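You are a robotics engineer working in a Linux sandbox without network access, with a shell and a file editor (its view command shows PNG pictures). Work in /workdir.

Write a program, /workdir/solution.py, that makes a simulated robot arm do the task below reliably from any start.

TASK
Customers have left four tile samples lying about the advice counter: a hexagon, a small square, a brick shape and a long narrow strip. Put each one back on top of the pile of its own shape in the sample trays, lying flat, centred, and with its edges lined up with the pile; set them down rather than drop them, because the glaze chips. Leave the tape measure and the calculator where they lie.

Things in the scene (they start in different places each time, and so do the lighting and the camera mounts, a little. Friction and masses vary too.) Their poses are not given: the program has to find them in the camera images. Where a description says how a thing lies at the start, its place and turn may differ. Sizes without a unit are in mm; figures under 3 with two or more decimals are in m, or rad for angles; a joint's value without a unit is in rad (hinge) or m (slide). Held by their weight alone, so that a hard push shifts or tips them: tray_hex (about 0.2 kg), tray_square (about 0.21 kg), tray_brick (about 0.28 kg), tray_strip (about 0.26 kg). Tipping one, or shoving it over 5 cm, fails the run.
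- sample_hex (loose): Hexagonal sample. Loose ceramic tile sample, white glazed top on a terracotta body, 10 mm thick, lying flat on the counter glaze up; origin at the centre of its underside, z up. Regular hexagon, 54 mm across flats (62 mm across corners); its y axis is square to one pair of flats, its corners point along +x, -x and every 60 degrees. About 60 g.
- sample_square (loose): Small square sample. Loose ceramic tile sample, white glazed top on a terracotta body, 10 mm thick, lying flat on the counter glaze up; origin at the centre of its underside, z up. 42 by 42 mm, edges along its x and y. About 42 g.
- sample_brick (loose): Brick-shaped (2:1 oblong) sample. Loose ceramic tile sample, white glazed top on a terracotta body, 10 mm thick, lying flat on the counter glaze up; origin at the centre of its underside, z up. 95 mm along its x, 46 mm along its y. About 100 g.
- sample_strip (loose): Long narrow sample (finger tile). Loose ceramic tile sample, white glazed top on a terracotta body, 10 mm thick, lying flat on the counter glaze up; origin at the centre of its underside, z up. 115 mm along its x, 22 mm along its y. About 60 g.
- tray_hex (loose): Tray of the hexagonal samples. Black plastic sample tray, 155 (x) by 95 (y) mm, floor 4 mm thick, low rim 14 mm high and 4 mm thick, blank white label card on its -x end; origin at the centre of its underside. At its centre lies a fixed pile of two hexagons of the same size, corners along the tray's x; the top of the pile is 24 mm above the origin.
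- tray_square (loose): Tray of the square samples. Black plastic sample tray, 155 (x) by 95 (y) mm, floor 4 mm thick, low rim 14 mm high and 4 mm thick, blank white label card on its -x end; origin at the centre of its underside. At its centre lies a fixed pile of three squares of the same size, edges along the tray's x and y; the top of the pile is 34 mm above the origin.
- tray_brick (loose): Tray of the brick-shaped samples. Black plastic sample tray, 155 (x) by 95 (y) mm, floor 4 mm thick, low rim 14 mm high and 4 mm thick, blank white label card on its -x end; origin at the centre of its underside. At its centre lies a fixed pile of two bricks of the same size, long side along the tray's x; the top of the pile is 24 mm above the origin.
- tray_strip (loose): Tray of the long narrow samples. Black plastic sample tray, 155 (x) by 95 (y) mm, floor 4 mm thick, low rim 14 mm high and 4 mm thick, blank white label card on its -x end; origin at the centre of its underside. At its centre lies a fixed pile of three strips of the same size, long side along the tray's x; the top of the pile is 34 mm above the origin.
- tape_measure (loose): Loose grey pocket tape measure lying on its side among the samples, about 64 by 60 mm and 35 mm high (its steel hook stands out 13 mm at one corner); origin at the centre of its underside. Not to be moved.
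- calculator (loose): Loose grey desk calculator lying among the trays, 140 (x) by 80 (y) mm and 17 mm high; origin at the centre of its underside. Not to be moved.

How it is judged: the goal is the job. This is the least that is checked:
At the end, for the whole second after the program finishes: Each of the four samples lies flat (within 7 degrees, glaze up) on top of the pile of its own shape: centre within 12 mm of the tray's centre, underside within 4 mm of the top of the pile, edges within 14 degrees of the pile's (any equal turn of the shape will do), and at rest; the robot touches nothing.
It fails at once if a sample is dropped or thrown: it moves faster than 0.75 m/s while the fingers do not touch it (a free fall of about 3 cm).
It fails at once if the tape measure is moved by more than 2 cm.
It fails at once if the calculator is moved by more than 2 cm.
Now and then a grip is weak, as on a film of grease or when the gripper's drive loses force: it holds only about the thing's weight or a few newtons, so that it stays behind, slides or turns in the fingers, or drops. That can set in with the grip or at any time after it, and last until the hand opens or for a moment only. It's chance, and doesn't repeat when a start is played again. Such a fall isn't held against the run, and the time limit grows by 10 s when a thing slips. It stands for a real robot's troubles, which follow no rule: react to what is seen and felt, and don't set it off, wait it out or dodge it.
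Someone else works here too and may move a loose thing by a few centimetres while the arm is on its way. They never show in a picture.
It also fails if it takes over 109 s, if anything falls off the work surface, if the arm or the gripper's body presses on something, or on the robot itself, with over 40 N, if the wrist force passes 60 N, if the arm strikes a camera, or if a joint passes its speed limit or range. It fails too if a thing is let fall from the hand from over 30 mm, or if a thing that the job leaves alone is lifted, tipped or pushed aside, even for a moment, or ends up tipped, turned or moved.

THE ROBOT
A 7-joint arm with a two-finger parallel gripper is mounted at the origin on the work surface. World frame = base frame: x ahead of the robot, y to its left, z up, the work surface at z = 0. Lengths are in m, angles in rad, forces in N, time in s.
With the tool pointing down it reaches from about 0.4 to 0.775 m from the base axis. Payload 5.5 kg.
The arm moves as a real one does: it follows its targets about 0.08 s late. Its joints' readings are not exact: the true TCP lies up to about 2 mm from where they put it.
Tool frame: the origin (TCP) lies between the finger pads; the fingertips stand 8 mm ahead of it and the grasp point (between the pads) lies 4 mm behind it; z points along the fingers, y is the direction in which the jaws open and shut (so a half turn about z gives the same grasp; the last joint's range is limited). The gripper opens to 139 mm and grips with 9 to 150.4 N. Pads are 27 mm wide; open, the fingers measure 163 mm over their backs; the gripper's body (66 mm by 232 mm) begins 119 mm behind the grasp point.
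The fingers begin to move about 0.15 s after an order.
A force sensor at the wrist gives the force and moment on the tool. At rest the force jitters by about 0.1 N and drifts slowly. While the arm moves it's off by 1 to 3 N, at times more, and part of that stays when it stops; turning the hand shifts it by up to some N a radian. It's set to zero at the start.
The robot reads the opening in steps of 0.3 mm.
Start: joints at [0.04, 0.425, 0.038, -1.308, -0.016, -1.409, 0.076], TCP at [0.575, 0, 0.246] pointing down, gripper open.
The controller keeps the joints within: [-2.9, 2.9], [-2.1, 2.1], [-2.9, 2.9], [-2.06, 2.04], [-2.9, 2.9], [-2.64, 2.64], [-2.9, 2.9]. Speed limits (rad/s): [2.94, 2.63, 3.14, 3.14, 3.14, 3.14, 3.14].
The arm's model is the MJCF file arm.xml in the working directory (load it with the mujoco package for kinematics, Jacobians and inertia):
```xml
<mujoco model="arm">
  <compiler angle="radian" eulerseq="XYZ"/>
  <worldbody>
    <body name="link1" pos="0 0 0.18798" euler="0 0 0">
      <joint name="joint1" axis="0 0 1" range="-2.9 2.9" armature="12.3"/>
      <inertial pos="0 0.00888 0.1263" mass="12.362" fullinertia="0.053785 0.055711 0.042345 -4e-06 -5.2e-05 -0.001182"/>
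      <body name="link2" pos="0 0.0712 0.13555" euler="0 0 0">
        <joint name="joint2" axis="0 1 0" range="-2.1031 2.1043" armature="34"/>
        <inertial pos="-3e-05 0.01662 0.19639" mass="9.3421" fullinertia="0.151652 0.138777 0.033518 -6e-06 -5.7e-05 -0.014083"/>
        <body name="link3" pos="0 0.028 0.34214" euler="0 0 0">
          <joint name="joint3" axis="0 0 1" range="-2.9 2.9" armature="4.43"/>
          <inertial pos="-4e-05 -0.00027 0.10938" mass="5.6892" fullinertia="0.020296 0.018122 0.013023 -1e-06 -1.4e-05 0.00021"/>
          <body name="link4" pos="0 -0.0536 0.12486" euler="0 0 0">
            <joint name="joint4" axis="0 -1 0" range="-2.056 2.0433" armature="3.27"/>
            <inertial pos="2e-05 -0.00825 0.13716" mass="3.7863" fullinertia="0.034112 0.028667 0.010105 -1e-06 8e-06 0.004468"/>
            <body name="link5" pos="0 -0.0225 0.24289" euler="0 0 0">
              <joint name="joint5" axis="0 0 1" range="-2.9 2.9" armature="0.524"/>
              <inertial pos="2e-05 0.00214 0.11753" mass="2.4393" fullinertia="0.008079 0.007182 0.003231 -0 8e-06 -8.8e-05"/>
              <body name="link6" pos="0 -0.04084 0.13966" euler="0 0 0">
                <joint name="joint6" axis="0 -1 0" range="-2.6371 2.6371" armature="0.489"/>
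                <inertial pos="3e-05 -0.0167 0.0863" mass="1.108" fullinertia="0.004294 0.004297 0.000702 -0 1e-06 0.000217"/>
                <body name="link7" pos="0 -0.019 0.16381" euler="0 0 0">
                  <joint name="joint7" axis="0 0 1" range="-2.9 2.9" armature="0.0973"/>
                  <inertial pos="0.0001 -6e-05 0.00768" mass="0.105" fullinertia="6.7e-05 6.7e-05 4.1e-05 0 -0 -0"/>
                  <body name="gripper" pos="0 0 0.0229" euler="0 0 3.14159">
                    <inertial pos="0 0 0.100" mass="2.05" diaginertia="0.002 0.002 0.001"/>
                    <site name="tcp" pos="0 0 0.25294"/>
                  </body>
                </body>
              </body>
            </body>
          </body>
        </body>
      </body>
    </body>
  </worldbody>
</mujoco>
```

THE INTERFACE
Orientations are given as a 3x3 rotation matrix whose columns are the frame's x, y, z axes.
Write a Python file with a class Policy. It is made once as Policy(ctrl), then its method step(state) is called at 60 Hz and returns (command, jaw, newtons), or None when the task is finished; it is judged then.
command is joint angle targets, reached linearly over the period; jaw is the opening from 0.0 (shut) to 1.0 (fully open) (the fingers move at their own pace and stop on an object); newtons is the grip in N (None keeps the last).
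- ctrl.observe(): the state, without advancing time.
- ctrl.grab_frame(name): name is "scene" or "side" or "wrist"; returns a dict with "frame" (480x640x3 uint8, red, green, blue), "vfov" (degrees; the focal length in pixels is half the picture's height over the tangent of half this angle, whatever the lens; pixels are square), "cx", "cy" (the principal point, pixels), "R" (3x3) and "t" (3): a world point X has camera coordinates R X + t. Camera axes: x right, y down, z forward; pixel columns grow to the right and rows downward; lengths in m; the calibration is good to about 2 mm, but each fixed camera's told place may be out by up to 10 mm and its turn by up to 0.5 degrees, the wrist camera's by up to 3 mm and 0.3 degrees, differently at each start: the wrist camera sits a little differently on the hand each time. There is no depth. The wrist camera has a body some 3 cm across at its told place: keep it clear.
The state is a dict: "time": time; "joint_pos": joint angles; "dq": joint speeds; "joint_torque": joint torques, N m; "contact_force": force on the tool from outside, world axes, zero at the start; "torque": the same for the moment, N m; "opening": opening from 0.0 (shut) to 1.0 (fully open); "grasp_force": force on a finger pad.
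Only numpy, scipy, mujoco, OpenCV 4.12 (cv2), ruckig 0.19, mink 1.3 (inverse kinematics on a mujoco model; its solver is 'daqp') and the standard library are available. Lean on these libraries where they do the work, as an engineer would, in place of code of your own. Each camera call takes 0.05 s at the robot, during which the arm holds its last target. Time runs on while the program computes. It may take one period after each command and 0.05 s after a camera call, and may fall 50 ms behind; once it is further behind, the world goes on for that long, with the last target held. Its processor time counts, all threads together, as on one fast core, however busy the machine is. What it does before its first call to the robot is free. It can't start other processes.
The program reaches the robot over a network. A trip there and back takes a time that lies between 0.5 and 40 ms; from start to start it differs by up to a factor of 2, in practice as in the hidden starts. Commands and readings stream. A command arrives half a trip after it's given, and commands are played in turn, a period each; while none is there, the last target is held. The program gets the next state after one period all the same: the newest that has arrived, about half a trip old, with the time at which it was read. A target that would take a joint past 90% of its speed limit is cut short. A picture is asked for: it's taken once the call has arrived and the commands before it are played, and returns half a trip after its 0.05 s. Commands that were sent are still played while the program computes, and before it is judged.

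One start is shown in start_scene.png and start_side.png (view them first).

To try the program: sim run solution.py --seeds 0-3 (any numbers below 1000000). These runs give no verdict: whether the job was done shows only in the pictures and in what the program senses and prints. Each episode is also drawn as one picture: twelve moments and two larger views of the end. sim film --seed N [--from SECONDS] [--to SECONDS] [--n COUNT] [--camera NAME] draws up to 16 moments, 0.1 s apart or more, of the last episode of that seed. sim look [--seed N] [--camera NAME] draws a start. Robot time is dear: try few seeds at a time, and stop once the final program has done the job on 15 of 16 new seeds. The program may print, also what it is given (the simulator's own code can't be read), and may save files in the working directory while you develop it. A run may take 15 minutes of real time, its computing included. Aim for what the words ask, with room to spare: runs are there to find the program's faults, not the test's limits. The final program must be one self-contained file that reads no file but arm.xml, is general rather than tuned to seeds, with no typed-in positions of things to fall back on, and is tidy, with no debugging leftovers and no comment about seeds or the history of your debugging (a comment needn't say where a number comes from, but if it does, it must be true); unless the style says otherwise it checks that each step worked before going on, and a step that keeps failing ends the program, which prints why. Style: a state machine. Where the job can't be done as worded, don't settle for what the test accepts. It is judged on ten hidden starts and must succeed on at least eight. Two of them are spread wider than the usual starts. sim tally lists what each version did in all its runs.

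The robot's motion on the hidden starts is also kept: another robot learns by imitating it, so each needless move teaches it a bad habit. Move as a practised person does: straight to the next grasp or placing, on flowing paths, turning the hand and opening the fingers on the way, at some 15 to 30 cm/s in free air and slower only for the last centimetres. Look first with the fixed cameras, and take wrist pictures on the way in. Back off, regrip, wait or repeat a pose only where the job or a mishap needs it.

View /workdir/start_scene.png

View /workdir/start_side.png

```bash
cd /workdir; ls -la; cat arm.xml | head -5; sim --help; which sim; nproc; python -V
```

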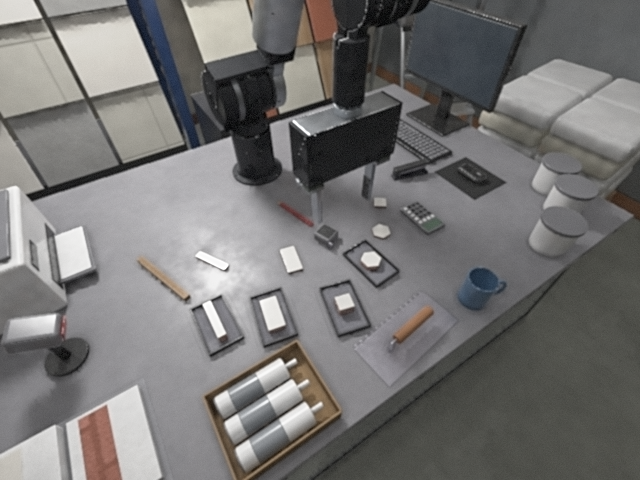

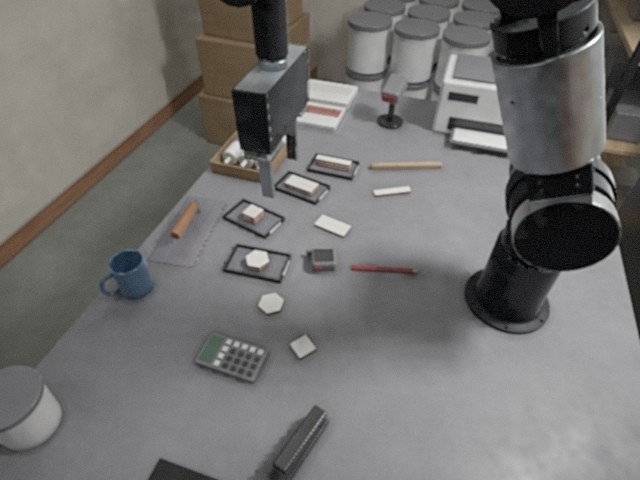

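```text
total 836
drwxr-xr-x  3 agent agent   4096 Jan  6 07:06 .
drwxr-xr-x 23 root  root    4096 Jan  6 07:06 ..
-rw-r--r--  1 agent agent   2420 Jan  1  1970 arm.xml
drwxr-xr-x  2 agent agent   4096 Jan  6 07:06 pics
-rw-r--r--  1 agent agent 433464 Jan  1  1970 start_scene.png
-rw-r--r--  1 agent agent 403656 Jan  1  1970 start_side.png
<mujoco model="arm">
  <compiler angle="radian" eulerseq="XYZ"/>
  <worldbody>
    <body name="link1" pos="0 0 0.18798" euler="0 0 0">
      <joint name="joint1" axis="0 0 1" range="-2.9 2.9" armature="12.3"/>
usage: sim [-h] {run,look,film,tally} ...

positional arguments:
  {run,look,film,tally}

options:
  -h, --help            show this help message and exit
/bin/sim
4
Python 3.13.15
```

```bash
cd /workdir; for c in run look film tally; do sim $c --help; done; ls pics; for s in 1 2 3 4; do sim look --seed $s; done; ls pics
```

```text
usage: sim run [-h] [--seeds SEEDS] [--film] program

positional arguments:
  program

options:
  -h, --help     show this help message and exit
  --seeds SEEDS
  --film
usage: sim look [-h] [--seed SEED] [--camera CAMERA]

options:
  -h, --help       show this help message and exit
  --seed SEED
  --camera CAMERA
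usage: sim film [-h] [--seed SEED] [--from START] [--to STOP] [--n N]
                [--camera CAMERA]

options:
  -h, --help       show this help message and exit
  --seed SEED
  --from START
  --to STOP
  --n N
  --camera CAMERA
usage: sim tally [-h] [program]

positional arguments:
  program

options:
  -h, --help  show this help message and exit
picture: /workdir/pics/look_1.png
picture: /workdir/pics/look_2.png
picture: /workdir/pics/look_3.png
picture: /workdir/pics/look_4.png
look_1.png
look_2.png
look_3.png
look_4.png
```

View /workdir/pics/look_1.png

View /workdir/pics/look_2.png

View /workdir/pics/look_3.png

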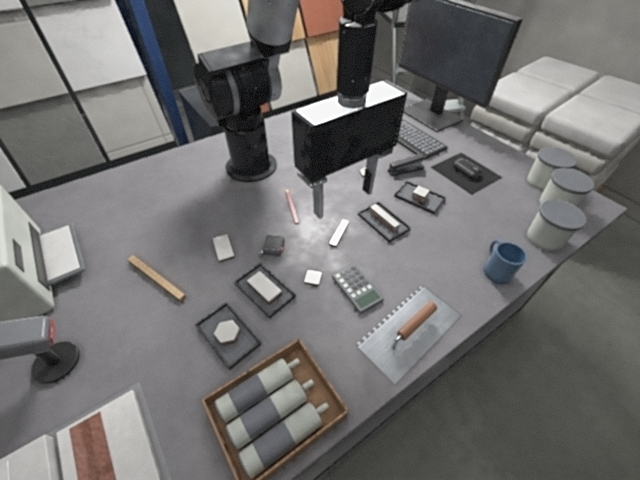

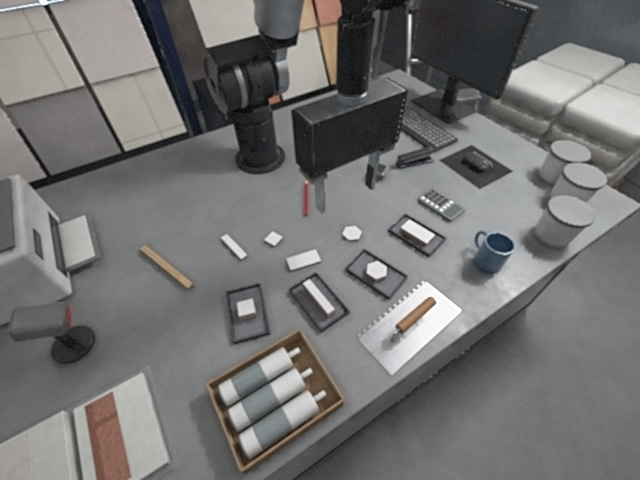

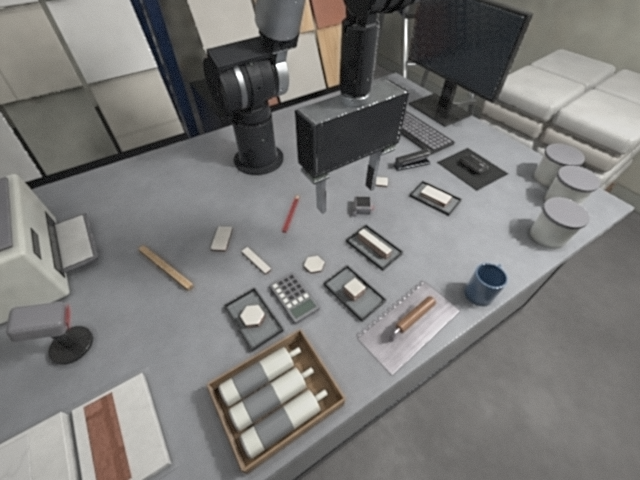

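```bash
cd /workdir; mkdir -p data dev; cat > dev/grab.py <<'E'
import numpy as np, pickle, time, os
class Policy:
    def __init__(s, ctrl):
        s.c=ctrl
    def step(s, st):
        d={n:s.c.grab_frame(n) for n in ("scene","side","wrist")}
        d['state']=st
        k=len(os.listdir('data'))
        pickle.dump(d,open(f'data/start_{time.time_ns()}.pkl','wb'))
        np.set_printoptions(precision=4,suppress=True)
        for n in ("scene","side","wrist"):
            f=d[n]; print(n,{k:v for k,v in f.items() if k!='frame'}, 'pos',-np.array(f['R']).T@np.array(f['t']))
        print(st)
        return None
E
time sim run dev/grab.py --seeds 0; ls data pics
```

```text
seed 0: ran (1.46 s)
  peaks (forces smoothed over 0.04 s; joint_speed as a share of its limit): {'wrist_N': 0.01, 'joint_speed': 0.0}
  printed:
    scene {'vfov': 70.73875864476538, 'cx': 318.93326903286214, 'cy': 239.11557123715545, 'R': array([[ 0.5405,  0.8414,  0.0041],
           [ 0.6472, -0.4126, -0.641 ],
           [-0.5376,  0.3491, -0.7675]]), 't': array([-0.2469, -0.3007,  1.3473])} pos [ 1.0524 -0.3866  0.8423]
    side {'vfov': 57.6358360057814, 'cx': 322.1849353600652, 'cy': 242.2565138362758, 'R': array([[-0.944 , -0.3294,  0.0165],
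           [-0.2416,  0.6567, -0.7144],
           [ 0.2245, -0.6785, -0.6995]]), 't': array([0.4613, 0.1625, 1.0295])} pos [0.2437 0.7437 0.8286]
    wrist {'vfov': 48.69354369825683, 'cx': 321.54554857822467, 'cy': 240.22344125516906, 'R': array([[ 0.0001, -1.    , -0.0005],
           [-0.9761, -0.0002,  0.2175],
           [-0.2175,  0.0005, -0.9761]]), 't': array([-0.0162,  0.5317,  0.6092])} pos [ 0.6515 -0.0164  0.479 ]
    {'time': 0.0, 'joint_pos': array([ 0.0396,  0.4254,  0.0377, -1.309 , -0.0155, -1.4089,  0.0764]), 'dq': array([-0.001 , -0.0004, -0.0009,  0.    ,  0.0005,  0.0015,  0.0002]), 'joint_torque': array([ -0.0264, -61.8829,  -3.0699,  25.7981,  -1.8598,  -0.0156,
             0.0212]), 'contact_force': array([0., 0., 0.]), 'torque': array([-0.0035, -0.0022, -0.0052]), 'grasp_force': 0.0, 'opening': 1.0003316510454219}
1 run
data:
start_1799219226524730150.pkl

pics:
look_1.png
look_2.png
look_3.png
look_4.png

real	0m4.125s
user	0m0.049s
sys	0m0.004s
```

```bash
cd /workdir; sim run dev/grab.py --seeds 1-11 | grep -E "seed|pos \[" | cut -c1-200; ls data; cat > dev/show.py <<'E'
import pickle,glob,cv2,numpy as np
fs=sorted(glob.glob('data/start_*.pkl'))
D=[pickle.load(open(f,'rb')) for f in fs]
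im=np.vstack([np.hstack([D[3*i+j]['wrist']['frame'] for j in range(3)]) for i in range(2)])
cv2.imwrite('pics/w.png',im[...,::-1])
E
python dev/show.py
```

View /workdir/pics/w.png

```text
seed 1: ran (1.46 s)
           [-0.5455,  0.3796, -0.7472]]), 't': array([-0.2649, -0.2932,  1.3311])} pos [ 1.0573 -0.4092  0.8017]
           [ 0.2201, -0.677 , -0.7023]]), 't': array([0.4682, 0.1388, 1.0528])} pos [0.243  0.758  0.8446]
           [-0.2175,  0.0005, -0.9761]]), 't': array([-0.0162,  0.5317,  0.6092])} pos [ 0.6515 -0.0164  0.479 ]
seed 2: ran (1.46 s)
           [-0.5482,  0.3325, -0.7674]]), 't': array([-0.24  , -0.3188,  1.3432])} pos [ 1.0698 -0.3759  0.8232]
           [ 0.2332, -0.6727, -0.7022]]), 't': array([0.4779, 0.1667, 1.0665])} pos [0.2411 0.7635 0.8675]
           [-0.2175,  0.0005, -0.9761]]), 't': array([-0.0163,  0.5317,  0.6092])} pos [ 0.6515 -0.0164  0.479 ]
seed 3: ran (1.46 s)
           [-0.5429,  0.341 , -0.7675]]), 't': array([-0.2403, -0.3248,  1.3487])} pos [ 1.071  -0.3918  0.8257]
           [ 0.2296, -0.7025, -0.6736]]), 't': array([0.4499, 0.1719, 1.0506])} pos [0.2231 0.7714 0.8312]
           [-0.2175,  0.0005, -0.9761]]), 't': array([-0.0162,  0.5317,  0.6092])} pos [ 0.6515 -0.0164  0.479 ]
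seed 4: ran (1.46 s)
           [-0.5662,  0.3448, -0.7487]]), 't': array([-0.2454, -0.2719,  1.352 ])} pos [ 1.0672 -0.368   0.8292]
           [ 0.1898, -0.6731, -0.7148]]), 't': array([0.4446, 0.1543, 1.0552])} pos [0.2581 0.7283 0.859 ]
           [-0.2175,  0.0005, -0.9761]]), 't': array([-0.0162,  0.5317,  0.6092])} pos [ 0.6515 -0.0164  0.479 ]
seed 5: ran (1.46 s)
           [-0.5383,  0.3556, -0.7641]]), 't': array([-0.2489, -0.313 ,  1.3448])} pos [ 1.0608 -0.397   0.828 ]
           [ 0.2349, -0.6822, -0.6925]]), 't': array([0.4617, 0.1559, 1.0518])} pos [0.2231 0.755  0.8508]
           [-0.2175,  0.0005, -0.9761]]), 't': array([-0.0163,  0.5317,  0.6092])} pos [ 0.6515 -0.0164  0.479 ]
seed 6: ran (1.46 s)
           [-0.5363,  0.362 , -0.7624]]), 't': array([-0.2638, -0.2958,  1.3439])} pos [ 1.0553 -0.3908  0.8348]
           [ 0.2141, -0.6913, -0.6902]]), 't': array([0.4498, 0.1757, 1.0496])} pos [0.2422 0.7495 0.8453]
           [-0.2175,  0.0005, -0.9761]]), 't': array([-0.0162,  0.5317,  0.6092])} pos [ 0.6515 -0.0164  0.479 ]
seed 7: ran (1.46 s)
           [-0.5406,  0.3633, -0.7588]]), 't': array([-0.26  , -0.2962,  1.3176])} pos [ 1.0437 -0.3988  0.8019]
           [ 0.2266, -0.6569, -0.7191]]), 't': array([0.4585, 0.1264, 1.0484])} pos [0.225  0.7423 0.8508]
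           [-0.2175,  0.0005, -0.9761]]), 't': array([-0.0162,  0.5317,  0.6092])} pos [ 0.6515 -0.0164  0.479 ]
seed 8: ran (1.46 s)
           [-0.58  ,  0.3385, -0.741 ]]), 't': array([-0.2196, -0.298 ,  1.3543])} pos [ 1.0867 -0.3857  0.8009]
           [ 0.2083, -0.6761, -0.7067]]), 't': array([0.4629, 0.1694, 1.0651])} pos [0.2561 0.7438 0.8709]
           [-0.2175,  0.0005, -0.9761]]), 't': array([-0.0163,  0.5317,  0.6092])} pos [ 0.6515 -0.0164  0.479 ]
seed 9: ran (1.46 s)
           [-0.5459,  0.3645, -0.7544]]), 't': array([-0.2695, -0.2913,  1.3283])} pos [ 1.0575 -0.3774  0.8131]
           [ 0.2215, -0.6704, -0.7082]]), 't': array([0.4778, 0.1584, 1.0557])} pos [0.256  0.7615 0.8499]
           [-0.2175,  0.0005, -0.9761]]), 't': array([-0.0162,  0.5317,  0.6092])} pos [ 0.6515 -0.0164  0.479 ]
seed 10: ran (1.46 s)
           [-0.5197,  0.3597, -0.775 ]]), 't': array([-0.2866, -0.3209,  1.3245])} pos [ 1.0559 -0.378   0.8256]
           [ 0.2106, -0.6754, -0.7068]]), 't': array([0.4697, 0.1666, 1.078 ])} pos [0.2582 0.7675 0.8688]
           [-0.2175,  0.0005, -0.9761]]), 't': array([-0.0162,  0.5317,  0.6092])} pos [ 0.6515 -0.0164  0.479 ]
seed 11: ran (1.46 s)
           [-0.5508,  0.3301, -0.7666]]), 't': array([-0.2223, -0.3034,  1.3301])} pos [ 1.0464 -0.3692  0.8243]
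           [ 0.2033, -0.6549, -0.7278]]), 't': array([0.4608, 0.1377, 1.0715])} pos [0.2518 0.7412 0.8755]
           [-0.2175,  0.0005, -0.9761]]), 't': array([-0.0163,  0.5317,  0.6092])} pos [ 0.6515 -0.0164  0.479 ]
start_1799219226524730150.pkl
start_1799219241857162375.pkl
start_1799219242053935123.pkl
start_1799219242081222133.pkl
start_1799219242104929747.pkl
start_1799219246784509885.pkl
start_1799219247008763114.pkl
start_1799219247357596985.pkl
start_1799219247364977321.pkl
start_1799219251271176029.pkl
start_1799219251678813008.pkl
start_1799219251961317120.pkl
```

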